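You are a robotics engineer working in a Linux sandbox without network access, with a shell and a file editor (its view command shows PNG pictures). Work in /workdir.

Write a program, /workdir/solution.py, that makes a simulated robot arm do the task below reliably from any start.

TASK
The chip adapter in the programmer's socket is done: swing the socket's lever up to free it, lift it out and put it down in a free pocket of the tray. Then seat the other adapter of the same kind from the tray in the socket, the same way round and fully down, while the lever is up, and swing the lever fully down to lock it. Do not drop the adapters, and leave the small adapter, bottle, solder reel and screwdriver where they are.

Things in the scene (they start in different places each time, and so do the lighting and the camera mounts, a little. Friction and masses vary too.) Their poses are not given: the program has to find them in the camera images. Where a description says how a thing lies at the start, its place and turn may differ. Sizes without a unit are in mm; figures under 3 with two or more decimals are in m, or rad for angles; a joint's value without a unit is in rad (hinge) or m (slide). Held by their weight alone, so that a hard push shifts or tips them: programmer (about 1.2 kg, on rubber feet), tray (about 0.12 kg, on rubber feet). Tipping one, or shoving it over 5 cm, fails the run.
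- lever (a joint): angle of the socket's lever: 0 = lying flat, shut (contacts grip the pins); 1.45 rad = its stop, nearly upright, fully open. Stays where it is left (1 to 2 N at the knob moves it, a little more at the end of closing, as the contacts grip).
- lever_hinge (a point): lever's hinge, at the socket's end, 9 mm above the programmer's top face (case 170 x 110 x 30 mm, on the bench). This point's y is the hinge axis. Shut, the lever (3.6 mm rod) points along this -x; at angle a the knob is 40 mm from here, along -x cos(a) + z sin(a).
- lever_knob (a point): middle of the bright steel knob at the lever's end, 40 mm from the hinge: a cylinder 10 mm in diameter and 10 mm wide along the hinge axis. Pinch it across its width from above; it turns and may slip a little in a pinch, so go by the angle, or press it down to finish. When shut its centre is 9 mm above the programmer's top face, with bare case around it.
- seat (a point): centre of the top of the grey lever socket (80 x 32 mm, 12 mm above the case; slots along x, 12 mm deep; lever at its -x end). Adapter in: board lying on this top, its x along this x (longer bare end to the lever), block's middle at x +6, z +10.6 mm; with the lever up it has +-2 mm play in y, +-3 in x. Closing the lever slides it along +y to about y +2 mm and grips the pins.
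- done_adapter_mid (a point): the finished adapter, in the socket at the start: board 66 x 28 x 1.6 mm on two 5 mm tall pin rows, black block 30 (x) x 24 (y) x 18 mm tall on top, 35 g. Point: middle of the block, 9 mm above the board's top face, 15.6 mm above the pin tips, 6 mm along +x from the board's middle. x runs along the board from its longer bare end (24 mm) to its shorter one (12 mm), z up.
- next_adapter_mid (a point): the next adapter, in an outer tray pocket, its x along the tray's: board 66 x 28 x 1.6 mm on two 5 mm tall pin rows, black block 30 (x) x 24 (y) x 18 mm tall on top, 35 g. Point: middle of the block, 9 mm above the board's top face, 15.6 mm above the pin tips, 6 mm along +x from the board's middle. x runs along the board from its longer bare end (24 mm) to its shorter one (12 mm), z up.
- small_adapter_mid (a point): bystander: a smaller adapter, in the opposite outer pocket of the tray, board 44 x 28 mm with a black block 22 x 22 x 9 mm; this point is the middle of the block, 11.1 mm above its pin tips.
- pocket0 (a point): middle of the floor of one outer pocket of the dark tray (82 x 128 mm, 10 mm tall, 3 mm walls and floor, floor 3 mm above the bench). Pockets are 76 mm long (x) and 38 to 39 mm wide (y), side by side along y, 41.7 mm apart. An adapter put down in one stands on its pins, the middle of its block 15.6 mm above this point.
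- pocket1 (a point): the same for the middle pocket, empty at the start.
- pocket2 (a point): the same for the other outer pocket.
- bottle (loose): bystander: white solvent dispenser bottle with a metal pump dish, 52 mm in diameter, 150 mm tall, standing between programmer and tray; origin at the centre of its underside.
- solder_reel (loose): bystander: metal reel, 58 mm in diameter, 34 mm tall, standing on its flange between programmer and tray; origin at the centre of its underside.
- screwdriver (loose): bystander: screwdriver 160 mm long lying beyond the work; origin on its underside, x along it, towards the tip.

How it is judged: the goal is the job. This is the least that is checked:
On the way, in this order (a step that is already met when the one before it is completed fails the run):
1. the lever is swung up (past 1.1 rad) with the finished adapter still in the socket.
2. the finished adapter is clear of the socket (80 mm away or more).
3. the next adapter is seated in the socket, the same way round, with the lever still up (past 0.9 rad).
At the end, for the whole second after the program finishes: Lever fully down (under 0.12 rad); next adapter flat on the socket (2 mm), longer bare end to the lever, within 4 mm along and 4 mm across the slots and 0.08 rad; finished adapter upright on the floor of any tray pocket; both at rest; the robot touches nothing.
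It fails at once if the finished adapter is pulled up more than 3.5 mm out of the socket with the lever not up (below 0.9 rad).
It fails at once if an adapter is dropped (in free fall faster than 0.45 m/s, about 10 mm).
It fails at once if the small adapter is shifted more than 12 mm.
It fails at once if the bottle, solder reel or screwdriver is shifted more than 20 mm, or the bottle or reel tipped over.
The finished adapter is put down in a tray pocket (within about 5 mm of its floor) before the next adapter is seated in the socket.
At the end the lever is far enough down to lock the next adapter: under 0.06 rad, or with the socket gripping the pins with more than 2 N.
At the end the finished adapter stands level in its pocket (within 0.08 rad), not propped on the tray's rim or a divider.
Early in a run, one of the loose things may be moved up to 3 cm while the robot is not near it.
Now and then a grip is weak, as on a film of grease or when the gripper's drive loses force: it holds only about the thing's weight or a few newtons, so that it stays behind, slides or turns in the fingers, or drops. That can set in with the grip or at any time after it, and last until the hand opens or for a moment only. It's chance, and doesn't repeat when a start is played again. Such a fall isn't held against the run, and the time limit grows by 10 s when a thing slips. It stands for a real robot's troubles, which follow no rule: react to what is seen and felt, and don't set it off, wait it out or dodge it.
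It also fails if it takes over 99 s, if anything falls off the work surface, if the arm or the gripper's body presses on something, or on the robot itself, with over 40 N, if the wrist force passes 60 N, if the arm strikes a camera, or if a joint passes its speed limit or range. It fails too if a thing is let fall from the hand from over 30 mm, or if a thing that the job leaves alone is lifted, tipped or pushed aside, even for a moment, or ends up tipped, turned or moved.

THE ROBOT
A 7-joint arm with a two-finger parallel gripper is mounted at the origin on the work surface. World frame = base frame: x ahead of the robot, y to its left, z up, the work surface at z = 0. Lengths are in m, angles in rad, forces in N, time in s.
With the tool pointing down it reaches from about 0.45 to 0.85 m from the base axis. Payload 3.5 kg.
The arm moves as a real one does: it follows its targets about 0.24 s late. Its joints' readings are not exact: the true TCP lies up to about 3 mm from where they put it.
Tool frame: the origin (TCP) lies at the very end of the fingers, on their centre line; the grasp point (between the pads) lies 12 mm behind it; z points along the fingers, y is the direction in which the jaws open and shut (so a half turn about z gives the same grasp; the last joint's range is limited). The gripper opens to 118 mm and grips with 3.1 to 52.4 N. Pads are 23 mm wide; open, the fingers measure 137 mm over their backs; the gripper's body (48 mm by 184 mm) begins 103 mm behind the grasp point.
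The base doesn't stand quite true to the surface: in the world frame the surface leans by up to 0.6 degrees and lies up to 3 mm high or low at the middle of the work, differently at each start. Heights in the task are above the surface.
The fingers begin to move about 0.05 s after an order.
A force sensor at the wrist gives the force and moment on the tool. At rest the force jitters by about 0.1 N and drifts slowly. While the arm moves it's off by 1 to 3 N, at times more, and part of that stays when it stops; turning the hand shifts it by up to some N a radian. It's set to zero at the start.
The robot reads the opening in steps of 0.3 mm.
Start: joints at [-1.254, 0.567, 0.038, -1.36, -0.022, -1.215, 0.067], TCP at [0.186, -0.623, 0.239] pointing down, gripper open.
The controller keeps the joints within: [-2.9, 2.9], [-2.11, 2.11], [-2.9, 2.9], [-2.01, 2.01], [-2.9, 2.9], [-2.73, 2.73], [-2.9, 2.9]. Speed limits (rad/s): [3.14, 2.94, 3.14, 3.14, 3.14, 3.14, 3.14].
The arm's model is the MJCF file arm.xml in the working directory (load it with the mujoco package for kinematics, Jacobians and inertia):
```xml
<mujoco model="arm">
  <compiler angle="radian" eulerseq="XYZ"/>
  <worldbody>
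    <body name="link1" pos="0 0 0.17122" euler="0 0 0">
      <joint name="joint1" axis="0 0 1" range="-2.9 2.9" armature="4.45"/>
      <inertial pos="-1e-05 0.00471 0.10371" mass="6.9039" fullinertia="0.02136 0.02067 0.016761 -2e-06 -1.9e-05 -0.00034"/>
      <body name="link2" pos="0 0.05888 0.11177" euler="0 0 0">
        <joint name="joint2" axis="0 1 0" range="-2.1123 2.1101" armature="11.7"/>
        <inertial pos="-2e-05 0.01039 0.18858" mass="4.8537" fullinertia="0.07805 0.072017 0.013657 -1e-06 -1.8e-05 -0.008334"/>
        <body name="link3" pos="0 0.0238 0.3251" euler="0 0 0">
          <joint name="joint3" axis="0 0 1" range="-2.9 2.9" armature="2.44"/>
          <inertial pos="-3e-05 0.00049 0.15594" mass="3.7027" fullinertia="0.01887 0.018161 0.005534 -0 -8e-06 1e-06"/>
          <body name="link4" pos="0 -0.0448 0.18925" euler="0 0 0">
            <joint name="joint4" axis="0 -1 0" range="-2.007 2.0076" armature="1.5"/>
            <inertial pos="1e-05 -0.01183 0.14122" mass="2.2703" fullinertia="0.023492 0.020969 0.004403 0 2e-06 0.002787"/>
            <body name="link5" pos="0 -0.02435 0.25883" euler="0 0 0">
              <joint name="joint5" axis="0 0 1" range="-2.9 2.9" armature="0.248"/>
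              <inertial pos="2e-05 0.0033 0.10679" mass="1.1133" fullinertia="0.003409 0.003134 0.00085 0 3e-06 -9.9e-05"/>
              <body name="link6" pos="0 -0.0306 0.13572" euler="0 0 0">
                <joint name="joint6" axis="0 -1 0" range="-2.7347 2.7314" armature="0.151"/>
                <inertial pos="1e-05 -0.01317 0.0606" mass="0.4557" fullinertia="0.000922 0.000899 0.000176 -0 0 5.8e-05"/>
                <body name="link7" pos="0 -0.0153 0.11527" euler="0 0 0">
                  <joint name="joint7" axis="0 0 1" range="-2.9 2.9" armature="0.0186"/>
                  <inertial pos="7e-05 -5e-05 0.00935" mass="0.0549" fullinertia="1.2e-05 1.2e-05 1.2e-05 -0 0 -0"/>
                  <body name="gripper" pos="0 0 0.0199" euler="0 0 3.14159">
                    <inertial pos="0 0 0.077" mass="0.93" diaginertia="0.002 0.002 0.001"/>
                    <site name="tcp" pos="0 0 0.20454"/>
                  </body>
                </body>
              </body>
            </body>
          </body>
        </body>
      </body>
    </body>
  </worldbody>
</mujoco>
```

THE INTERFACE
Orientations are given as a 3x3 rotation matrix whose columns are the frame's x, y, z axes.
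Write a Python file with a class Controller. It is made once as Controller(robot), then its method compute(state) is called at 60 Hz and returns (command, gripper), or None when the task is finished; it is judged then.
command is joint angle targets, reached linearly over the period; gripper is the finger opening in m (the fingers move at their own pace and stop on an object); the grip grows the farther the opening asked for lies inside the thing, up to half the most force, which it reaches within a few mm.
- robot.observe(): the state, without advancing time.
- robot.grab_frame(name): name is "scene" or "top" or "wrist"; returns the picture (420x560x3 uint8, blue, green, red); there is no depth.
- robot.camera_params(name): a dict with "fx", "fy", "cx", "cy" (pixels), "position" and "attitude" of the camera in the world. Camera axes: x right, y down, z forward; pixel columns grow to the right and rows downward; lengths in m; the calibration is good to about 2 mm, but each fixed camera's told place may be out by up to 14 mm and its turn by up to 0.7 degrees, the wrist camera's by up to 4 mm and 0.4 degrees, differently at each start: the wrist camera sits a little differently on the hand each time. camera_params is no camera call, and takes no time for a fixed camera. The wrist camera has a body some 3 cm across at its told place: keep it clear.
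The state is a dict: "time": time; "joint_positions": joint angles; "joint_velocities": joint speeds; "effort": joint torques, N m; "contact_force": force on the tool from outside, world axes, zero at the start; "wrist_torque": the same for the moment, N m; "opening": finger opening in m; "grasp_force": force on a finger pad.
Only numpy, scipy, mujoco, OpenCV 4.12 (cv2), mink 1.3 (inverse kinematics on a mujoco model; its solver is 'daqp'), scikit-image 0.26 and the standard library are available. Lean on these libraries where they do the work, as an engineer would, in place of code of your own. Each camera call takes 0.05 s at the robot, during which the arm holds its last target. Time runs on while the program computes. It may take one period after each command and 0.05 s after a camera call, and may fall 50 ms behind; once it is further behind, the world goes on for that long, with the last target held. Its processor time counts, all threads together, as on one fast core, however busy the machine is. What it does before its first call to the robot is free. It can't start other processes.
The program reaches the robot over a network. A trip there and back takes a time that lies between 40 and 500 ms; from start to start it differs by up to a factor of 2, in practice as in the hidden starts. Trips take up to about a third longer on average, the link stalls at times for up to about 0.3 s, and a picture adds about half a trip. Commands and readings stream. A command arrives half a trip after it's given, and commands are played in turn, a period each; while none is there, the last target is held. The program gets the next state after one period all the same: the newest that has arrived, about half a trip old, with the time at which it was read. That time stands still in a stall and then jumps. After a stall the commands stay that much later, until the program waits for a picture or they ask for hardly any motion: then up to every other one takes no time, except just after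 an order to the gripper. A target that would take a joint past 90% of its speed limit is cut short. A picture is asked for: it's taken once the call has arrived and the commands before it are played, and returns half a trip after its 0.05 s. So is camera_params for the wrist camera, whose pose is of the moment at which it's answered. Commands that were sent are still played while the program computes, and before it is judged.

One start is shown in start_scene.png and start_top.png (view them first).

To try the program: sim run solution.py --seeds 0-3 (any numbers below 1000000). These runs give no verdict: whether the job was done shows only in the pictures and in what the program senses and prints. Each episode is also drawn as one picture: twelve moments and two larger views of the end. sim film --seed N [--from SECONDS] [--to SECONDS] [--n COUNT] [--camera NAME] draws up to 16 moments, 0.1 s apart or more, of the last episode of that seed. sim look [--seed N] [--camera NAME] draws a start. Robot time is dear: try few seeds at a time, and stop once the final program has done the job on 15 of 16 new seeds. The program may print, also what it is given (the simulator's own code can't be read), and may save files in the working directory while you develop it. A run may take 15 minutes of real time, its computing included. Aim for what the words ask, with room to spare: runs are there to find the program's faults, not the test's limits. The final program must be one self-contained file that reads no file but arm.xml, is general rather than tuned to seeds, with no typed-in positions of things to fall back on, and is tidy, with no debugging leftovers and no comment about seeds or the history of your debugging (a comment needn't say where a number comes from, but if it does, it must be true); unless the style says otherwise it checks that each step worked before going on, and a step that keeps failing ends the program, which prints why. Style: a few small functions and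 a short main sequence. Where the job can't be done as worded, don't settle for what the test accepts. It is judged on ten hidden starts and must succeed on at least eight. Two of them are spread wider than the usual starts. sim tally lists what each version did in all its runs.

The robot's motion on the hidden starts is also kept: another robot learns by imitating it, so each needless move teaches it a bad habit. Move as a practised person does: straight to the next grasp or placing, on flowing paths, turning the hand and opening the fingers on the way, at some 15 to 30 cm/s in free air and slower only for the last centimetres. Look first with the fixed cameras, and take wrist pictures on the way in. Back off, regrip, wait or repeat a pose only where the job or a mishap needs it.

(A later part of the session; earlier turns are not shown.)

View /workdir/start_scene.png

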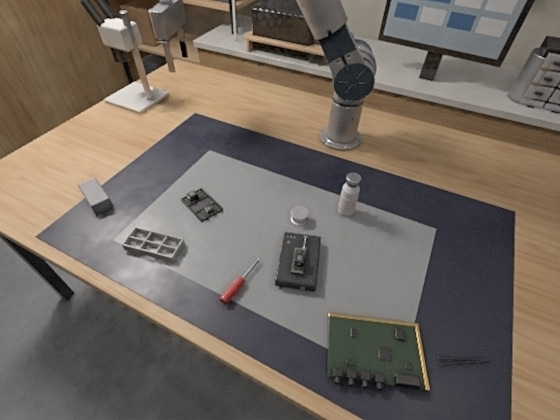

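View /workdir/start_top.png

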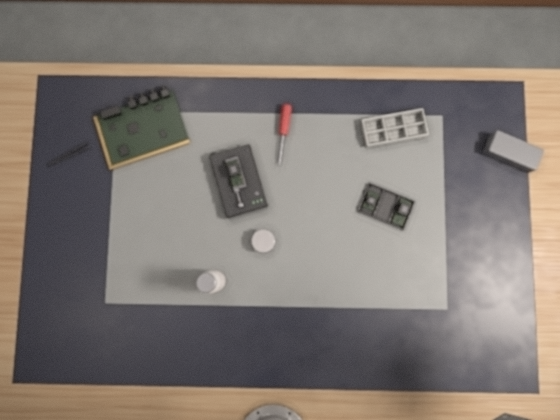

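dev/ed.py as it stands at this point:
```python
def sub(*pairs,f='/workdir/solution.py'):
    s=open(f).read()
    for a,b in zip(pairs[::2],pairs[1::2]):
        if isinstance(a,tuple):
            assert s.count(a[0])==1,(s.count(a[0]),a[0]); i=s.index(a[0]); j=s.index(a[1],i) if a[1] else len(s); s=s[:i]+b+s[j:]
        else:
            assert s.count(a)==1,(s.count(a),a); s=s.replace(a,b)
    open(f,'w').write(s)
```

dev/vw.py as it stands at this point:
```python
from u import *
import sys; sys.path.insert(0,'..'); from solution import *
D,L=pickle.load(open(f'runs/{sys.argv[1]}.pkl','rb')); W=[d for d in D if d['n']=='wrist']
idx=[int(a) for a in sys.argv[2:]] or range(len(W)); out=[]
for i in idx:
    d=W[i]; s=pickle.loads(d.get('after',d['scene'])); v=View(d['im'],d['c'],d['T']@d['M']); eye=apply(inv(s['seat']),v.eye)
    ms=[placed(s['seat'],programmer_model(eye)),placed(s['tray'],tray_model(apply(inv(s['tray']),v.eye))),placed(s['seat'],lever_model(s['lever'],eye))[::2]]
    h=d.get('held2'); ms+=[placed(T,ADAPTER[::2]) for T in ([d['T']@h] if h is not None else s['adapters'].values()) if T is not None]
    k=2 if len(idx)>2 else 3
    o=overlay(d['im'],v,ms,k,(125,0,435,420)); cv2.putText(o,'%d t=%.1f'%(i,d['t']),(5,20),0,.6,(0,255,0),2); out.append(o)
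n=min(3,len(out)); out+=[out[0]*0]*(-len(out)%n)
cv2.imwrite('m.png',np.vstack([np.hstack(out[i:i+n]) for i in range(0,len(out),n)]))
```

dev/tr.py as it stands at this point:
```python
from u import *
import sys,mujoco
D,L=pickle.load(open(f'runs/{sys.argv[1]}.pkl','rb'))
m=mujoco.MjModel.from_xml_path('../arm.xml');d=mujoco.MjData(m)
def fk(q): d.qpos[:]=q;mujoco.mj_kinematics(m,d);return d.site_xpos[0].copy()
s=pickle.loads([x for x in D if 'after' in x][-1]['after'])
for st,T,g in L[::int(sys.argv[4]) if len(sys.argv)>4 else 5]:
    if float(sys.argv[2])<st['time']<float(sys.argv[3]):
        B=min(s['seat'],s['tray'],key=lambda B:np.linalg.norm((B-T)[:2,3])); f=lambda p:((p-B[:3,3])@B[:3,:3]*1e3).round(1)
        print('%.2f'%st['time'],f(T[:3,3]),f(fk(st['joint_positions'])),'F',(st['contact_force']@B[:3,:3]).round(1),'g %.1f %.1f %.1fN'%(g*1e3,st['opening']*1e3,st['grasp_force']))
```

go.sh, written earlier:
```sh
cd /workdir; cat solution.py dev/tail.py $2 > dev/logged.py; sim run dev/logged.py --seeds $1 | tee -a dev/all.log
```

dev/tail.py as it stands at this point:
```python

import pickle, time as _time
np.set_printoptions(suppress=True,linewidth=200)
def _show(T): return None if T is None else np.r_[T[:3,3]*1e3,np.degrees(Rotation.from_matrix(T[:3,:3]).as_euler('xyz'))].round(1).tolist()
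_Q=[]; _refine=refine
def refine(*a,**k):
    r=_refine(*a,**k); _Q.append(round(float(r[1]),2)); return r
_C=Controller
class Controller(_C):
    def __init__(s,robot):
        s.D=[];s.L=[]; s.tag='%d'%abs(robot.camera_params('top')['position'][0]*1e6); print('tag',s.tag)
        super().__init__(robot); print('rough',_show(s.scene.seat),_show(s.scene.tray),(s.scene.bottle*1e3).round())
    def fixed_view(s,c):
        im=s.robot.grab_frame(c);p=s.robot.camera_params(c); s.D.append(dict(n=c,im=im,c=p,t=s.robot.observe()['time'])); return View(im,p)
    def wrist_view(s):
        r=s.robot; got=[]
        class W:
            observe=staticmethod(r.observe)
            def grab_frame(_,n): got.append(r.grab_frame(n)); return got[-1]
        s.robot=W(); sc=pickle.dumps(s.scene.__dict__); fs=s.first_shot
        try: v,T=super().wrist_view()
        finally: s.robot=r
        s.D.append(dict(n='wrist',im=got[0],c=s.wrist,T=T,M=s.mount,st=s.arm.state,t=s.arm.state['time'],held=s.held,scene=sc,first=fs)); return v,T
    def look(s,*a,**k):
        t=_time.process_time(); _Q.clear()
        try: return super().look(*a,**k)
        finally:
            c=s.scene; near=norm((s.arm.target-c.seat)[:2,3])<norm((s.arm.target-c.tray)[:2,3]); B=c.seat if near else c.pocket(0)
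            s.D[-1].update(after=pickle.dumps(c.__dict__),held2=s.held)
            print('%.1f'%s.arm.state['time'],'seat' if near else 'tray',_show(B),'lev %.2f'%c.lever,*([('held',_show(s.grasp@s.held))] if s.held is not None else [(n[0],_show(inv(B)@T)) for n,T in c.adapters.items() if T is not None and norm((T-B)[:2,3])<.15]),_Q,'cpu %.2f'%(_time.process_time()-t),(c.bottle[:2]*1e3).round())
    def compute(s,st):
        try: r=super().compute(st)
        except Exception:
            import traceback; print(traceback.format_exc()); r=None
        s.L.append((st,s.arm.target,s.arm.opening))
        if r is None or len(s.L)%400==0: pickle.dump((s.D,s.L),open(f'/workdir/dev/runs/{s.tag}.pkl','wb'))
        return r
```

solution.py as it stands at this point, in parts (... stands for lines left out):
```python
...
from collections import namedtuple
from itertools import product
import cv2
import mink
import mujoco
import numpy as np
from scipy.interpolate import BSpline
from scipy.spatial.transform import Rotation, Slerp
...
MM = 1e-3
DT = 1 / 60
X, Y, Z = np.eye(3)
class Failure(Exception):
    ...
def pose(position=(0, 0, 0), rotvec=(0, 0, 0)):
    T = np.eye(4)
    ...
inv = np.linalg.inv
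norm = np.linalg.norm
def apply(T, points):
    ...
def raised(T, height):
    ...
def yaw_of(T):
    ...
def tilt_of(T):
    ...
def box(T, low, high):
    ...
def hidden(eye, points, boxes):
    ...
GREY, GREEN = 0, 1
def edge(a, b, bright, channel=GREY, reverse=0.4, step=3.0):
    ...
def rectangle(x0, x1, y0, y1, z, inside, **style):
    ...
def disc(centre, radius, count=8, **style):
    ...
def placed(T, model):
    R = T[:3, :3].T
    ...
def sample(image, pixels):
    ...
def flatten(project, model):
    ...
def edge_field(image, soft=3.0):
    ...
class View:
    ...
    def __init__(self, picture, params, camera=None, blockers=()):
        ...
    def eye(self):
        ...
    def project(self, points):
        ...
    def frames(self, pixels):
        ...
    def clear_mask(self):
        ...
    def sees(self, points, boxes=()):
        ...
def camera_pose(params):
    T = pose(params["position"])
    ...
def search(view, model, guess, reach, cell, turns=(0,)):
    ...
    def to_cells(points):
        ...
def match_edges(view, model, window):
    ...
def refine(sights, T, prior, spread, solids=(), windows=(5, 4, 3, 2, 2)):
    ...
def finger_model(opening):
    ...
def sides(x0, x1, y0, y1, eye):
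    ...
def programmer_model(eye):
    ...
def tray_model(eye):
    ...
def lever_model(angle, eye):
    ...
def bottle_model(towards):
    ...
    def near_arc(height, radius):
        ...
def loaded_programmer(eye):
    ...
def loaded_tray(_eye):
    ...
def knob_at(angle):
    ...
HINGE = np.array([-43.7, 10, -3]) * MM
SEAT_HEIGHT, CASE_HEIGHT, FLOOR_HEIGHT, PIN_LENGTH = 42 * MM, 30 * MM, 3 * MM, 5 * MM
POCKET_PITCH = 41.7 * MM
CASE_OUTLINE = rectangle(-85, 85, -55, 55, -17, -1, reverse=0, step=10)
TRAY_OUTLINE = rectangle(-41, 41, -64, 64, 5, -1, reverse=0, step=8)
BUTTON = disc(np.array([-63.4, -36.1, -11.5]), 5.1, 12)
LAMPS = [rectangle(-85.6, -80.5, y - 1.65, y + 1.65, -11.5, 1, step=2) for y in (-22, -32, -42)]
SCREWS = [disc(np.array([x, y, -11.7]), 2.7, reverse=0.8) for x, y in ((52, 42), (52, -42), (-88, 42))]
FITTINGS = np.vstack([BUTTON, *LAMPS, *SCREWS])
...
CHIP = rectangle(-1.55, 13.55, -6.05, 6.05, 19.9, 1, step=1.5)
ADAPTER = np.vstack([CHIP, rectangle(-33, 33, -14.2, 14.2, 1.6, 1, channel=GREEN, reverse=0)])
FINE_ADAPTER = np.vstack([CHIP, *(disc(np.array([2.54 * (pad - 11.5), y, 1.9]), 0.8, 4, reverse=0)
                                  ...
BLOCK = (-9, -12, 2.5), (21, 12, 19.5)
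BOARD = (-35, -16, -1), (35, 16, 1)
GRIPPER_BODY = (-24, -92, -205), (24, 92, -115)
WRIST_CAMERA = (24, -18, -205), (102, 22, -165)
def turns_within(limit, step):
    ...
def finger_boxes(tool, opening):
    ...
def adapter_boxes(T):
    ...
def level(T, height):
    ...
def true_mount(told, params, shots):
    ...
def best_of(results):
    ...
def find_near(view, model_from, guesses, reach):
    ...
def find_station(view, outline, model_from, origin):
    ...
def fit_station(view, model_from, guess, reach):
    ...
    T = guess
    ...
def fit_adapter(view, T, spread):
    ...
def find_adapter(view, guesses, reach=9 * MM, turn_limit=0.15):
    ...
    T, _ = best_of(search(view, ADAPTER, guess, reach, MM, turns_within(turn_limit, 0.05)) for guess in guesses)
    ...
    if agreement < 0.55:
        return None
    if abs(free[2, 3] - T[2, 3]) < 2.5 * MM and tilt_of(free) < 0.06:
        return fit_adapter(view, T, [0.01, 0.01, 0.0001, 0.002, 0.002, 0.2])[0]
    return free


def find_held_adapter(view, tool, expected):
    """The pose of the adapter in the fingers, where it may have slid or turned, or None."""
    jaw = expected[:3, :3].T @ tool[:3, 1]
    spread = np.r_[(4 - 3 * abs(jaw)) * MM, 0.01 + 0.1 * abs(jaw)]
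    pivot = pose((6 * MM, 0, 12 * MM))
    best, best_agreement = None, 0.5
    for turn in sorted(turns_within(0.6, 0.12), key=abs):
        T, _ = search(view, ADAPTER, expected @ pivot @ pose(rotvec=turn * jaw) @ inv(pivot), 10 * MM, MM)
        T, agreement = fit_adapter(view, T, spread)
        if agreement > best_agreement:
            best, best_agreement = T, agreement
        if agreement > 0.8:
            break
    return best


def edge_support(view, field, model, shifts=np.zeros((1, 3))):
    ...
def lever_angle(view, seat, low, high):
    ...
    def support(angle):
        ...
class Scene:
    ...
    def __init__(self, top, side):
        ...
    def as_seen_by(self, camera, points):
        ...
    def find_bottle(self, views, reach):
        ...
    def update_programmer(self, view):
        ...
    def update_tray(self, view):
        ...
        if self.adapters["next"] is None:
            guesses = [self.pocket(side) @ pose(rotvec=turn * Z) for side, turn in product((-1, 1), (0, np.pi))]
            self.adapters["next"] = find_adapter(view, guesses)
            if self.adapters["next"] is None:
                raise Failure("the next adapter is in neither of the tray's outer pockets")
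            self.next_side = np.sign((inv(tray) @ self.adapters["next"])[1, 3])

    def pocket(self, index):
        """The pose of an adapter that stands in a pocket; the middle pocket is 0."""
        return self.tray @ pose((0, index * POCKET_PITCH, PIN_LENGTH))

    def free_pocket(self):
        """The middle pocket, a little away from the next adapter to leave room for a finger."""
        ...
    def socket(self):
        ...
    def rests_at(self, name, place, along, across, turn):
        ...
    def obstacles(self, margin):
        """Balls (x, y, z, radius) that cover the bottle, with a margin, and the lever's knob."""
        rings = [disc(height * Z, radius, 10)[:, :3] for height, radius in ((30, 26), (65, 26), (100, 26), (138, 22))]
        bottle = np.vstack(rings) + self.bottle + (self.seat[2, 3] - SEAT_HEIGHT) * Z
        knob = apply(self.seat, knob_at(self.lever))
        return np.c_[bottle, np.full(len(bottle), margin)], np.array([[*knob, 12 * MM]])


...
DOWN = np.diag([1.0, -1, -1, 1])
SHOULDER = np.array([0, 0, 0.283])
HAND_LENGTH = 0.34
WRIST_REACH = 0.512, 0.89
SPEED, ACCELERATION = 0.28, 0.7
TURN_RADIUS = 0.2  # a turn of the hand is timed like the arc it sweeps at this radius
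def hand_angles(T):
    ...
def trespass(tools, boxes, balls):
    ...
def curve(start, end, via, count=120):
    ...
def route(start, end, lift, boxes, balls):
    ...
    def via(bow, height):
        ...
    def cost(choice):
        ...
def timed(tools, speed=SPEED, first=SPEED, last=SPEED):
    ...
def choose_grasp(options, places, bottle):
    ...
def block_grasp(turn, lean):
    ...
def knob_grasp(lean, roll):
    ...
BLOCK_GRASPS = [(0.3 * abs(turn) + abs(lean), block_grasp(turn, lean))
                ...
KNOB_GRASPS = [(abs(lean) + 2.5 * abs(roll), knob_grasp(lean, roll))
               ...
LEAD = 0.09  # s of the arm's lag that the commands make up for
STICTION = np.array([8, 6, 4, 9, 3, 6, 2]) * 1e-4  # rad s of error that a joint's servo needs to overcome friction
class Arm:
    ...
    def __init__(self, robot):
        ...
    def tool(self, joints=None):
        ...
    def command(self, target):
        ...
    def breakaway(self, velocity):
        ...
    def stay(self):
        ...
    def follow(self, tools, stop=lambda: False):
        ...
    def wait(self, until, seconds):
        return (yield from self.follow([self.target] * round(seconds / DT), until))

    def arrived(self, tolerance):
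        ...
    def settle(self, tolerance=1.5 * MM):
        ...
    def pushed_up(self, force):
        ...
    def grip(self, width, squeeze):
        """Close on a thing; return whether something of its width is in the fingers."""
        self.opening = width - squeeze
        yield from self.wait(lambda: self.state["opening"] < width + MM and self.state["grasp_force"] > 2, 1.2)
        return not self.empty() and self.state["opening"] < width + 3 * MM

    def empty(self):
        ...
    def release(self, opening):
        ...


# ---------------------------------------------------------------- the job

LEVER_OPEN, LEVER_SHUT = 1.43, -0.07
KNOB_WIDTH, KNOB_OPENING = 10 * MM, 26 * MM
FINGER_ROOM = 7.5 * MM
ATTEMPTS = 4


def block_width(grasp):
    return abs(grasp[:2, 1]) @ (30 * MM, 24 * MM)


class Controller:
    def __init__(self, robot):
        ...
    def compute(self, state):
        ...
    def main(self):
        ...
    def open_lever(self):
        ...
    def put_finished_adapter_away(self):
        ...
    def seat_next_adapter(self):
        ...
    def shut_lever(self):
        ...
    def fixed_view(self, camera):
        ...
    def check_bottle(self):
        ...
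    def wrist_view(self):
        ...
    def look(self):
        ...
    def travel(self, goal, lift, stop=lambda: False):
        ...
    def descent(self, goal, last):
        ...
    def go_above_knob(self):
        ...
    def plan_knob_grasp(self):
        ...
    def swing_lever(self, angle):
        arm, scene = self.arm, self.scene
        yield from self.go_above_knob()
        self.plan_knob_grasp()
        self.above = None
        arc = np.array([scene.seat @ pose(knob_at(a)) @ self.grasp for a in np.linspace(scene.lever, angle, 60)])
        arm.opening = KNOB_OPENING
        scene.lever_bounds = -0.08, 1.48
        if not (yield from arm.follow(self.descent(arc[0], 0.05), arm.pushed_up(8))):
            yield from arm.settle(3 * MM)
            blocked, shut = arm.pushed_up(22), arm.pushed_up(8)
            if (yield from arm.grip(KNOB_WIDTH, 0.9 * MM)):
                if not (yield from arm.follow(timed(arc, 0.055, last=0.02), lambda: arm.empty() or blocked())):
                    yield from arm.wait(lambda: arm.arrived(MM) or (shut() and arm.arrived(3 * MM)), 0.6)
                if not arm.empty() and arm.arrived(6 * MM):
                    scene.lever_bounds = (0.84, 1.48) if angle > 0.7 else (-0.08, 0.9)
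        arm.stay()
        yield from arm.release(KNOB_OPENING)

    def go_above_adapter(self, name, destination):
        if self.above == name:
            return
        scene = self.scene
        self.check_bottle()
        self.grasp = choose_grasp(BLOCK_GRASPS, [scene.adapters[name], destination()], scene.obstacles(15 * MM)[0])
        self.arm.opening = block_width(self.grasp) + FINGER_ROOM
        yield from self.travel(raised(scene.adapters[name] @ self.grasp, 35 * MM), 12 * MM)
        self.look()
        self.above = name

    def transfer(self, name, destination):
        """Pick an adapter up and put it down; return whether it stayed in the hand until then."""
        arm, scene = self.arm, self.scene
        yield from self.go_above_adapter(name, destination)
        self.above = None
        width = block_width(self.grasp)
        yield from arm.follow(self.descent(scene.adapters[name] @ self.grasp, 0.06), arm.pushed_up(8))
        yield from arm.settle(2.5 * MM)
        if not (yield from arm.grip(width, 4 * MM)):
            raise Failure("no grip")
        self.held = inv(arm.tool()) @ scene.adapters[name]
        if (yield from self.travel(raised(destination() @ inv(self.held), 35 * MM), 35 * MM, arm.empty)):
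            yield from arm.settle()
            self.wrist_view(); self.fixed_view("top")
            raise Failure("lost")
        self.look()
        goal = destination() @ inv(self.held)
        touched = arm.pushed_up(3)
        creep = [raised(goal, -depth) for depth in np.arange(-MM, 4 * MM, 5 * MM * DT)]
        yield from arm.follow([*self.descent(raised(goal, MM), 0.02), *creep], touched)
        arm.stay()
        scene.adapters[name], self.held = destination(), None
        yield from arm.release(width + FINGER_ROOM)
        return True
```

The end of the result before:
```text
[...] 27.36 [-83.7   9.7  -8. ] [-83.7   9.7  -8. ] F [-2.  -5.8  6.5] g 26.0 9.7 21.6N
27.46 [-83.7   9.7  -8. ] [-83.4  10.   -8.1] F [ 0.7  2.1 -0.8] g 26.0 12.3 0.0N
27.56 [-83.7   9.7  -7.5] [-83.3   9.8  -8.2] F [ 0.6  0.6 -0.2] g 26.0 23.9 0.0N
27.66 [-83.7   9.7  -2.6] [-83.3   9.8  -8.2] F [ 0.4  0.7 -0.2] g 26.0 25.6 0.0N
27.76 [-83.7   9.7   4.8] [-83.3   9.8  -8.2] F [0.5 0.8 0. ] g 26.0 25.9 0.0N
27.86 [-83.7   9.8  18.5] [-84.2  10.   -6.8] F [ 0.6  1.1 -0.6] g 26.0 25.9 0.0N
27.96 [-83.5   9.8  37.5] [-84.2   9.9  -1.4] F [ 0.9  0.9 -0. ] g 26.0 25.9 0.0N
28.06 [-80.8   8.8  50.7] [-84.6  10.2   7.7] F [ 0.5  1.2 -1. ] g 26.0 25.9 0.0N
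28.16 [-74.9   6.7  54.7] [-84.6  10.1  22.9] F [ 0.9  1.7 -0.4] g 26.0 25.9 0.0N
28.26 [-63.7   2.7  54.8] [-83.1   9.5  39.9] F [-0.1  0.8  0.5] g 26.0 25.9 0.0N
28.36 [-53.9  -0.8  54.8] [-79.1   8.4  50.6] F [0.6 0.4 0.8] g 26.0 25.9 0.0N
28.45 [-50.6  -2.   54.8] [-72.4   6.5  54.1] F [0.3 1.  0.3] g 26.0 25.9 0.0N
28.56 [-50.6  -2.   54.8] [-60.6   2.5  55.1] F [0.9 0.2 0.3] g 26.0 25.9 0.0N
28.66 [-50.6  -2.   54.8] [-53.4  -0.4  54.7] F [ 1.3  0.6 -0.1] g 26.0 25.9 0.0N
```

```bash
cd /workdir/dev; python - <<'E'
from ed import sub
sub('KNOB_WIDTH, 0.9 * MM','KNOB_WIDTH, 0.55 * MM',
('''        yield from self.wait(lambda: self.state["opening"] < width + MM and''','    def empty'),'''        yield from self.wait(lambda: self.state["opening"] < width + 0.5 * MM or self.state["grasp_force"] > 20, 1.5)
        firm = yield from self.wait(lambda: self.state["grasp_force"] > 6, 0.2)
        return firm and self.state["opening"] < width + 3 * MM

''',
'''        return (yield from self.follow([self.target] * round(seconds / DT), until))
''','''        """Hold still until a condition is met or the time is up; return whether it was met."""
        end = self.state["time"] + seconds
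        while not until() and self.state["time"] < end:
            yield self.command(self.target)
        return until()
''',
'def find_held_adapter','''def find_fallen_adapter(view, spot, bench):
    """The pose of an adapter that has come down near a spot, upright or leaning, or None."""
    results = []
    for height in (PIN_LENGTH + FLOOR_HEIGHT, CASE_HEIGHT - 8 * MM, SEAT_HEIGHT - 3 * MM):
        flat, _ = search(view, ADAPTER, pose((*spot[:2], bench + height)), 0.11, 2 * MM, turns_within(np.pi, 0.1))
        for turn, roll, pitch in product((0, np.pi), (0, -0.3, 0.3), (0, -0.25, 0.25)):
            guess = flat @ pose(rotvec=turn * Z) @ pose(rotvec=(roll, pitch, 0))
            results.append(search(view, ADAPTER, guess, 7 * MM, 1.2 * MM, turns_within(0.08, 0.08)))
    results.sort(key=lambda result: -result[1])
    spread = [0.01, 0.01, 0.01, 0.3, 0.3, 0.2]
    T, agreement = best_of(fit_adapter(view, fit_adapter(view, T, spread)[0], spread) for T, _ in results[:8])
    return T if agreement > 0.65 else None


def find_held_adapter''',
'    def pocket(self','''    def bench_height(self):
        return self.seat[2, 3] - SEAT_HEIGHT

    def pocket(self''',
'(self.seat[2, 3] - SEAT_HEIGHT) * Z','self.bench_height() * Z',
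('    def transfer',None),'''    def transfer(self, name, destination):
        """Pick an adapter up and put it down; return whether it stayed in the hand until then."""
        yield from self.go_above_adapter(name, destination)
        if not (yield from self.pick(name)):
            return False
        hover = raised(destination() @ inv(self.held), HOVER)
        if not (yield from self.travel(hover, HOVER, self.arm.empty)):
            self.look()
        if self.arm.empty():
            yield from self.look_for_lost(name)
            return False
        yield from self.put_down(name, destination())
        return True

    def pick(self, name):
        arm, adapter = self.arm, self.scene.adapters[name]
        width = block_width(self.grasp)
        self.above = None
        if (yield from arm.follow(self.descent(adapter @ self.grasp, 0.05), arm.pushed_up(8))):
            arm.stay()
        yield from arm.settle(3 * MM)
        for _ in range(2):
            if (yield from arm.grip(width, 4 * MM)):
                self.held = inv(arm.tool()) @ adapter
                return True
            yield from arm.release(width + FINGER_ROOM)
        return False

    def put_down(self, name, place):
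        """Lower the adapter until it is felt to stand, then let go."""
        arm = self.arm
        goal = place @ inv(self.held)
        creep = [raised(goal, -depth) for depth in np.arange(-MM, 4 * MM, 5 * MM * DT)]
        yield from arm.follow([*self.descent(raised(goal, MM), 0.02), *creep], arm.pushed_up(3))
        arm.stay()
        self.scene.adapters[name], self.held = place, None
        yield from arm.release(block_width(self.grasp) + FINGER_ROOM)

    def look_for_lost(self, name):
        """Find an adapter that has just slipped out of the fingers."""
        arm, scene = self.arm, self.scene
        print(f"The {name} adapter slipped out of the fingers.")
        spot = arm.tool()[:3, 3]
        self.held, arm.opening = None, 0.08
        overhead = pose((*spot[:2], 0.11), np.arctan2(spot[1], spot[0]) * Z) @ pose(-0.04 * X)
        yield from self.travel(overhead @ choose_grasp(KNOB_GRASPS, [overhead], scene.obstacles(0)[0]), 10 * MM)
        view, _ = self.wrist_view()
        for other, T in scene.adapters.items():
            if other != name and T is not None:
                view.blockers += adapter_boxes(T)
        scene.adapters[name] = find_fallen_adapter(view, spot, scene.bench_height())
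        if scene.adapters[name] is None:
            raise Failure(f"the {name} adapter is not to be seen right side up where it fell")
''',
'self.grasp, 35 * MM), 12','self.grasp, HOVER), 12',
'ATTEMPTS = 4','HOVER = 35 * MM\nATTEMPTS = 4')
sub("""        if r is None or len""","""        if r is None:
            w=[l[0]['time'] for a,l in zip(s.L,s.L[10:]) if .015<l[2]==a[2]<.0261 and abs(l[0]['opening']-l[2]-.004)<.001 and abs(a[0]['opening']-l[2]-.004)<.001 and l[0]['grasp_force']<20]
            f=max(s.L,key=lambda l:norm(l[0]['contact_force']))[0]; print('weak',w[:1],w[-1:],'peak',f['time'],f['contact_force'].round())
        if r is None or len""",f='tail.py')
E
bash go.sh 10-11,23,25 | cut -c1-260
```

```text
seed 10: ran (28.43 s, 0.86 s of it while the program computed)
  peaks (forces smoothed over 0.04 s; joint_speed as a share of its limit): {'wrist_N': 11.9, 'joint_speed': 0.29}
  printed:
    tag 447504
    rough [636.6, -162.0, 42.0, 0.0, 0.0, -24.6] [502.4, 116.1, 3.0, 0.0, 0.0, 22.9] [447.   9.   0.]
    4.3 seat [636.8, -164.2, 41.3, 0.1, 0.2, -24.1] lev 0.00 ('f', [-0.0, 2.0, -0.0, -0.0, 0.0, -0.0]) [0.86, 0.89, 0.89, 0.91, 1.0, 0.91, 1.0] cpu 0.13 [447.   9.]
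    9.2 seat [636.8, -163.6, 40.7, 0.1, 0.0, -24.1] lev 1.41 ('f', [0.4, 2.0, 0.6, 0.0, 0.2, -0.1]) [0.85, 0.86, 0.87, 1.0, 0.88, 1.0] cpu 0.08 [447.   5.]
    12.7 tray [501.9, 113.2, 9.0, 0.1, 0.0, 23.6] lev 1.41 ('held', [-0.4, 0.1, -1.1, 0.1, 0.2, 0.1]) [0.99, 0.98, 0.9, 0.89, 0.9, 1.0, 0.9, 1.0] cpu 0.11 [447.   5.]
    15.6 tray [501.8, 113.6, 9.4, 0.3, -0.0, 23.6] lev 1.41 ('f', [0.0, 1.0, -0.4, -0.2, 0.0, -0.2]) ('n', [2.6, -41.6, -0.2, -0.2, 0.0, -0.1]) [0.91, 0.91, 0.97, 1.0, 0.98, 1.0, 0.84, 0.97, 0.82, 0.96] cpu 0.09 [443.   2.]
    19.3 seat [636.5, -163.4, 40.9, 0.0, 0.0, -24.2] lev 1.41 ('held', [-1.1, 0.0, -1.0, 0.1, 0.1, 0.2]) [0.99, 1.0, 0.9, 0.9] cpu 0.06 [443.   2.]
    22.5 seat [637.0, -163.5, 41.1, 0.1, 0.2, -24.2] lev 1.41 ('n', [0.0, 0.9, -0.2, -0.1, -0.1, -0.0]) [0.98, 0.98, 0.87, 1.0, 0.87, 1.0] cpu 0.06 [443.   2.]
    27.0 seat [636.9, -163.5, 41.0, 0.2, 0.2, -24.2] lev 0.00 ('n', [0.0, 2.0, -0.1, -0.1, -0.1, 0.0]) [0.92, 0.92, 0.91, 1.0, 0.89, 1.0] cpu 0.11 [443.   2.]
    The adapters are swapped and the lever is locked.
    weak [] [] peak 14.15 [-1. -0. 13.]
seed 11: ran (43.83 s, 0.8 s of it while the program computed)
  peaks (forces smoothed over 0.04 s; joint_speed as a share of its limit): {'wrist_N': 20.33, 'joint_speed': 0.31}
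  printed:
    tag 399607
    rough [394.1, -302.8, 42.0, 0.0, 0.0, -32.1] [480.9, 341.8, 3.0, 0.0, 0.0, -25.8] [480. -29.   0.]
    3.5 seat [405.4, -301.0, 38.6, 0.0, -0.2, -32.4] lev 0.00 ('f', [-0.2, 1.9, -0.0, -0.0, -0.0, 0.1]) [0.82, 0.91, 0.92, 1.0, 1.0, 1.0, 1.0] cpu 0.11 [480. -29.]
    8.3 seat [404.6, -301.5, 38.4, -0.0, -0.2, -32.5] lev 1.37 ('f', [-0.0, 2.1, 0.2, -0.0, -0.0, 0.1]) [0.91, 0.91, 0.89, 0.98, 0.89, 0.98] cpu 0.08 [490. -29.]
    13.2 tray [496.5, 342.1, 1.9, 0.0, -0.1, -25.6] lev 1.37 ('held', [-0.5, -0.4, -0.5, -0.3, -0.1, -0.1]) [1.0, 1.0, 0.84, 0.83, 0.99, 1.0, 0.99, 1.0] cpu 0.10 [490. -29.]
    16.0 tray [496.4, 342.4, 1.7, 0.1, -0.0, -25.7] lev 1.37 ('f', [-0.4, 1.7, 0.1, -0.1, -0.0, 0.0]) ('n', [1.9, -41.7, 0.2, -0.1, -0.0, 0.1]) [0.84, 0.85, 1.0, 1.0, 1.0, 0.99, 0.87, 0.93, 0.82, 0.91] cpu 0.09 [494. -29.]
    20.7 seat [416.0, -308.5, 38.5, -0.1, -0.1, -32.5] lev 1.37 ('held', [-0.4, -0.3, 0.2, -0.4, -0.2, 0.1]) [0.97, 1.0, 0.78, 0.79] cpu 0.06 [494. -29.]
    23.2 seat [405.2, -301.1, 38.5, -0.1, -0.3, -32.4] lev 1.37 ('n', [14.3, -0.3, 2.1, 0.1, -5.4, -0.3]) [0.94, 0.94, 0.83, 1.0] cpu 0.07 [494. -29.]
    The step 'seat next adapter' did not work.
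    24.8 seat [404.8, -301.5, 38.6, -0.1, -0.3, -32.5] lev 1.37 ('n', [14.4, -0.3, 2.6, -0.1, -5.6, -0.3]) [0.94, 0.95, 0.87, 0.97] cpu 0.06 [494. -29.]
    27.0 seat [415.2, -308.0, 38.7, -0.1, -0.0, -32.5] lev 1.37 ('held', [-0.1, -0.3, 0.3, -0.2, -0.1, 0.2]) [0.94, 0.99, 0.76, 0.76] cpu 0.07 [494. -29.]
    29.4 seat [405.2, -301.2, 38.7, -0.1, -0.3, -32.5] lev 1.37 ('n', [13.2, -1.2, 2.0, -0.1, -5.4, -0.5]) [0.93, 0.93, 0.86, 0.96] cpu 0.05 [494. -29.]
    The step 'seat next adapter' did not work.
    31.1 seat [404.8, -301.6, 38.6, -0.1, -0.2, -32.5] lev 1.37 ('n', [13.1, -1.2, 2.4, -0.3, -5.4, -0.3]) [0.93, 0.93, 0.89, 0.97] cpu 0.06 [494. -29.]
    33.4 seat [415.1, -307.9, 38.7, -0.1, -0.0, -32.5] lev 1.37 ('held', [-0.3, -0.3, 0.1, -0.0, -0.0, 0.1]) [0.97, 0.99, 0.76, 0.75] cpu 0.06 [494. -29.]
    35.8 seat [405.2, -301.1, 38.6, -0.1, -0.3, -32.5] lev 1.37 ('n', [13.3, -1.4, 2.3, -0.2, -5.3, -0.1]) [0.92, 0.94, 0.87, 0.97] cpu 0.07 [494. -29.]
    The step 'seat next adapter' did not work.
    37.4 seat [404.7, -301.8, 38.7, -0.1, -0.2, -32.5] lev 1.37 ('n', [13.3, -1.4, 2.6, -0.4, -5.4, 0.1]) [0.93, 0.93, 0.86, 0.92] cpu 0.06 [494. -29.]
    39.9 seat [414.7, -307.8, 38.7, -0.1, -0.0, -32.5] lev 1.37 ('held', [-0.5, -0.3, -0.2, 0.1, -0.0, 0.0]) [0.96, 0.99, 0.77, 0.77] cpu 0.05 [494. -29.]
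    42.4 seat [405.2, -301.1, 38.6, -0.1, -0.3, -32.4] lev 1.37 ('n', [12.9, -0.3, 2.1, -0.2, -5.3, -0.0]) [0.94, 0.94, 0.88, 0.96] cpu 0.06 [494. -29.]
    The step 'seat next adapter' did not work.
    Stopped: 'seat next adapter' failed 4 times.
    weak [17.075] [21.6417] peak 40.9333 [-3.  3. 22.]
seed 23: ran (36.11 s, 1.15 s of it while the program computed)
  peaks (forces smoothed over 0.04 s; joint_speed as a share of its limit): {'wrist_N': 13.19, 'joint_speed': 0.59}
  printed:
    tag 419041
    rough [484.5, -115.2, 42.0, 0.0, 0.0, -27.5] [526.9, 139.4, 3.0, 0.0, 0.0, -20.1] [495.   5.   0.]
    4.1 seat [485.0, -106.1, 44.5, 0.1, -0.1, -26.6] lev 0.00 ('f', [0.2, 2.0, -0.0, -0.0, -0.0, 0.1]) [0.86, 0.87, 0.87, 1.0, 1.0, 1.0, 1.0] cpu 0.12 [495.   5.]
    9.3 seat [484.0, -106.3, 44.2, -0.1, -0.1, -26.6] lev 1.37 ('f', [0.5, 2.1, 0.3, 0.2, -0.0, 0.1]) [0.76, 0.77, 0.91, 1.0, 0.91, 0.98] cpu 0.09 [495.  16.]
    12.8 tray [526.2, 147.0, 8.7, -0.1, -0.0, -19.5] lev 1.37 ('held', [-0.3, -0.2, -0.6, -0.3, -0.3, 0.0]) [1.0, 0.99, 0.95, 0.95, 0.99, 1.0, 0.99, 1.0] cpu 0.10 [495.  16.]
    16.8 tray [526.7, 147.9, 8.4, -0.0, 0.0, -19.5] lev 1.37 ('f', [0.0, 0.7, 0.3, -0.1, -0.0, -0.2]) ('n', [-0.6, -41.7, 0.3, -0.1, -0.0, 0.1]) [0.81, 0.82, 0.95, 1.0, 0.95, 1.0, 0.99, 1.0, 0.97, 1.0] cpu 0.08 [495.  16.]
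    20.5 seat [484.9, -105.6, 44.1, 0.1, 0.1, -26.6] lev 1.37 ('held', [-0.0, -0.5, 0.0, 0.5, -0.1, 0.0]) [1.0, 1.0, 0.81, 0.82] cpu 0.05 [495.  16.]
    24.4 seat [485.1, -106.2, 44.7, -0.0, -0.1, -26.6] lev 1.37 ('n', [-0.0, 0.9, -0.6, 0.1, 0.2, 0.1]) [0.94, 0.94, 1.0, 0.94, 1.0, 0.96] cpu 0.06 [495.  16.]
    26.9 seat [485.1, -106.0, 44.6, 0.0, -0.1, -26.6] lev 1.45 ('n', [0.1, 1.0, -0.6, 0.1, 0.2, 0.2]) [0.92, 0.92, 1.0, 0.93, 1.0, 0.93] cpu 0.12 [495.  16.]
    The step 'shut lever' did not work.
    29.5 seat [485.0, -106.2, 44.6, -0.0, -0.1, -26.6] lev 1.45 ('n', [0.0, 0.9, -0.5, 0.1, 0.1, 0.1]) [0.93, 0.93, 1.0, 0.94, 1.0, 0.95] cpu 0.11 [495.  16.]
    The step 'shut lever' did not work.
    32.0 seat [485.1, -106.2, 44.7, 0.0, -0.1, -26.6] lev 1.45 ('n', [-0.0, 1.0, -0.7, 0.1, 0.1, 0.2]) [0.92, 0.92, 1.0, 0.93, 1.0, 0.96] cpu 0.13 [495.  16.]
    The step 'shut lever' did not work.
    34.7 seat [485.1, -106.2, 44.6, 0.0, -0.1, -26.6] lev 1.45 ('n', [-0.0, 1.0, -0.6, 0.1, 0.0, 0.2]) [0.91, 0.92, 1.0, 0.96, 1.0, 0.95] cpu 0.10 [495.  16.]
    The step 'shut lever' did not work.
    Stopped: 'shut lever' failed 4 times.
    weak [] [] peak 21.875 [-3.  1. 15.]
seed 25: ran (29.87 s, 0.91 s of it while the program computed)
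  peaks (forces smoothed over 0.04 s; joint_speed as a share of its limit): {'wrist_N': 12.26, 'joint_speed': 0.34}
  printed:
    tag 416254
    rough [525.1, -353.4, 42.0, 0.0, 0.0, -7.4] [365.6, 228.1, 3.0, 0.0, 0.0, 20.1] [421. -42.   0.]
    3.7 seat [533.8, -353.7, 43.3, 0.1, 0.0, -9.1] lev 0.00 ('f', [0.1, 1.9, -0.0, -0.0, -0.0, 0.0]) [0.89, 0.93, 0.93, 0.9, 1.0, 0.9, 1.0] cpu 0.14 [421. -42.]
    8.6 seat [533.6, -353.3, 42.1, 0.1, 0.0, -9.2] lev 1.45 ('f', [1.4, 1.9, 1.2, -0.0, 0.0, -0.0]) [0.85, 0.85, 0.88, 1.0, 0.88, 1.0] cpu 0.08 [428. -45.]
    13.1 tray [376.9, 233.1, 8.2, 0.1, 0.2, 19.7] lev 1.45 ('held', [-0.9, -0.1, -0.6, -0.2, -0.2, -0.1]) [0.97, 0.99, 0.86, 0.87, 0.92, 1.0, 0.91, 1.0] cpu 0.09 [428. -45.]
    16.0 tray [376.9, 232.9, 8.0, 0.0, 0.2, 19.8] lev 1.45 ('f', [-0.2, -1.0, 0.2, 0.1, 0.0, -0.0]) ('n', [-0.6, 41.4, 0.3, 0.1, 0.0, -0.2]) [0.92, 0.92, 0.99, 1.0, 0.99, 1.0, 0.89, 1.0, 0.88, 1.0] cpu 0.09 [428. -42.]
    20.8 seat [533.8, -353.5, 42.5, -0.0, 0.0, -9.2] lev 1.45 ('held', [-0.1, 0.0, 0.2, -0.1, -0.0, 0.1]) [1.0, 0.99, 0.92, 0.93] cpu 0.05 [428. -42.]
    23.8 seat [533.4, -353.6, 42.6, -0.0, 0.1, -9.2] lev 1.45 ('n', [0.6, 0.1, -0.1, -0.0, -0.0, -0.1]) [0.92, 0.91, 0.91, 1.0, 0.91, 1.0] cpu 0.06 [428. -42.]
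    28.4 seat [531.9, -352.3, 42.7, 0.1, 0.1, -9.4] lev 0.00 ('n', [0.4, 1.9, -0.2, -0.1, -0.0, -0.0]) [0.91, 0.91, 0.9, 1.0, 0.9, 1.0] cpu 0.11 [428. -42.]
    The adapters are swapped and the lever is locked.
    weak [] [] peak 25.4083 [-3. -8. 10.]
seed 10 drawn, picture: /workdir/pics/film_12_10.png
seed 11 drawn, picture: /workdir/pics/film_12_11.png
seed 23 drawn, picture: /workdir/pics/film_12_23.png
seed 25 drawn, picture: /workdir/pics/film_12_25.png
4 run
```

```bash
cd /workdir/dev; python vw.py 399607 1 4 5; cp m.png m2.png; python vw.py 419041 3 4 5; python -c "
import cv2,numpy as np; cv2.imwrite('m.png',np.vstack([cv2.imread('m2.png'),cv2.imread('m.png')]))"; python tr.py 419041 24.4 26.3 6; python tr.py 419041 5 7.6 9; python tr.py 399607 16.7 18 6
```

View /workdir/dev/m.png

```text
24.52 [-50.9   3.5  55.9] [-50.3   1.7  57.3] F [-0.5  0.3  0. ] g 26.0 37.6 0.0N
24.62 [-51.9   9.6  51.6] [-50.4   1.7  57.3] F [-0.6  0.4  0. ] g 26.0 35.9 0.0N
24.73 [-52.   10.1  44.7] [-50.4   2.4  56.7] F [-0.5  0.1  0.4] g 26.0 27.4 0.0N
24.82 [-52.   10.1  39.3] [-51.1   5.7  53.3] F [-0.6  0.3 -0.1] g 26.0 26.2 0.0N
24.93 [-52.   10.1  35.6] [-51.5   8.1  48. ] F [-0.6  0.1 -0.2] g 26.0 25.9 0.0N
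25.02 [-52.   10.1  35.4] [-52.    9.2  42. ] F [-0.5  0.5 -0.1] g 26.0 25.9 0.0N
25.12 [-52.   10.1  35.4] [-52.2   9.4  37.2] F [-0.9  0.2 -0.2] g 9.4 25.9 0.0N
25.22 [-52.   10.1  35.4] [-52.3   9.6  35.5] F [-0.6  0.4 -0.3] g 9.4 25.9 0.0N
25.32 [-52.   10.1  35.4] [-52.    9.8  35.3] F [-0.3  0.3  0. ] g 9.4 16.8 0.0N
25.43 [-52.   10.1  35.4] [-52.   10.1  35.3] F [-0.9  2.3  0.8] g 9.4 10.3 1.0N
25.52 [-52.   10.1  35.4] [-52.   10.3  35.3] F [-0.6  2.   1. ] g 9.4 9.7 4.8N
25.62 [-52.   10.3  35.3] [-52.   10.3  35.3] F [-0.6  2.   0.8] g 26.0 9.7 5.6N
25.73 [-52.   10.3  35.3] [-52.   10.3  35.3] F [-0.6  2.1  1. ] g 26.0 9.7 5.7N
25.82 [-52.   10.3  35.3] [-52.   10.2  35.3] F [-0.5  0.1  0.2] g 26.0 14.5 0.0N
25.93 [-52.   10.3  35.8] [-52.   10.2  35.3] F [-0.5  0.1  0.3] g 26.0 24.5 0.0N
26.02 [-52.   10.3  40.6] [-52.   10.2  35.3] F [-0.7  0.3  0.1] g 26.0 25.9 0.0N
26.12 [-52.   10.3  47.7] [-52.   10.2  35.3] F [-0.7  0.3  0.4] g 26.0 25.9 0.0N
26.22 [-51.8   9.7  56.1] [-52.1  10.3  36.9] F [-0.8  0.5 -0.2] g 26.0 25.9 0.0N
5.02 [-84.1  10.1  -4. ] [-84.3  10.1   8.9] F [-0.5  1.2  0.3] g 26.0 25.9 0.0N
5.17 [-84.1  10.1  -4. ] [-84.5  10.1  -1.2] F [-0.8  0.2 -0.2] g 9.4 25.9 0.0N
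5.32 [-84.1  10.1  -4. ] [-84.2  10.2  -3.6] F [-0.8  0.4  0.2] g 9.4 25.9 0.0N
5.47 [-84.1  10.1  -4. ] [-84.   10.2  -3.7] F [-0.8  0.4  0.1] g 9.4 10.8 0.0N
5.62 [-84.   10.1  -0.7] [-84.   10.2  -3.7] F [-0.5 -0.7  0. ] g 9.4 9.7 10.4N
5.77 [-82.5  10.1   7.4] [-84.   10.2  -3.7] F [-0.7 -0.6  0.1] g 9.4 9.7 10.7N
5.92 [-79.4  10.1  15. ] [-83.4  10.3   0.9] F [ 0.3 -0.6 -2.4] g 9.4 9.7 10.3N
6.07 [-74.8  10.1  21.7] [-81.2  10.1   9. ] F [ 0.5  2.7 -2.7] g 9.4 9.7 9.0N
6.22 [-68.9  10.1  27.4] [-77.5  10.2  16.5] F [ 1.8  1.6 -4.2] g 9.4 9.7 7.7N
6.37 [-62.   10.1  31.8] [-72.9  10.2  23.1] F [ 2.6  1.9 -4.8] g 9.4 9.7 6.2N
6.52 [-55.9  10.1  34.3] [-67.3  10.1  28.4] F [ 0.3  2.1 -4.8] g 9.4 9.7 4.7N
6.67 [-53.   10.1  35. ] [-60.2  10.   33.2] F [-0.7  2.3 -3.1] g 9.4 9.4 2.7N
6.82 [-50.4  10.1  35.5] [-55.7  10.   35. ] F [-1.3  2.2 -2.3] g 9.4 9.4 1.8N
6.96 [-49.8  10.1  35.6] [-53.   10.   35.6] F [-1.7  2.7 -0.1] g 9.4 9.4 2.1N
7.06 [-49.8  10.1  35.6] [-51.3  10.   35.8] F [-2.1  3.1  1.3] g 9.4 9.4 2.5N
7.06 [-49.8  10.1  35.6] [-51.3  10.   35.8] F [-2.1  3.1  1.3] g 9.4 9.4 2.5N
7.42 [-50.1  10.   35.9] [-50.1  10.   35.9] F [-2.4  3.5  3.3] g 26.0 9.4 2.8N
7.57 [-50.1  10.   35.9] [-49.9   9.4  35.8] F [-0.3  0.4 -0.1] g 26.0 14.5 0.0N
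16.74 [  7.9 -41.7  10.5] [  8.3 -42.5  11.1] F [-0.1  0.  -0. ] g 20.0 31.6 0.0N
16.84 [  7.9 -41.7  10.5] [  8.5 -42.2  10.8] F [0.1 0.1 0.2] g 20.0 27.6 0.0N
16.94 [  7.9 -41.7  12.1] [  8.5 -42.1  10.8] F [ 0.1 -0.   0.4] g 20.0 23.9 26.2N
17.04 [  7.9 -41.7  17.8] [  8.5 -42.1  10.8] F [-0.1 -0.1  0.2] g 20.0 23.9 26.2N
17.14 [  7.9 -41.7  26.6] [  8.6 -41.9  11.2] F [ 0.6  0.4 -0.7] g 20.0 23.9 13.8N
17.24 [  7.9 -41.7  41.5] [  7.7 -42.3  15.2] F [ 0.1  0.2 -0.2] g 20.0 23.9 13.5N
17.34 [  8.  -42.   52.8] [  7.5 -42.3  22.8] F [ 0.4 -0.3 -0.4] g 20.0 23.9 13.5N
17.44 [ 10.2 -48.3  64.2] [  7.6 -42.3  35.7] F [ 0.1 -0.1  0.3] g 20.0 23.9 13.5N
17.54 [ 14.4 -60.9  79.5] [  7.9 -42.   49.1] F [ 0.3  0.9 -0.1] g 20.0 23.9 13.5N
17.64 [ 20.5 -78.8  98.2] [  9.2 -45.8  60.5] F [ 0.8  1.  -0.4] g 20.0 23.9 13.5N
17.74 [ 27.  -98.3 117.2] [ 12.4 -56.2  74.1] F [ 0.6 -0.1 -0.2] g 20.0 23.9 13.5N
17.84 [  33.7 -118.2  135.7] [ 18.4 -70.7  92.2] F [ 0.5  0.3 -0.1] g 20.0 23.9 13.5N
17.94 [  40.6 -138.5  153.6] [ 25.6 -88.4 111.9] F [-0.5 -0.1  0.9] g 20.0 23.9 13.5N
```

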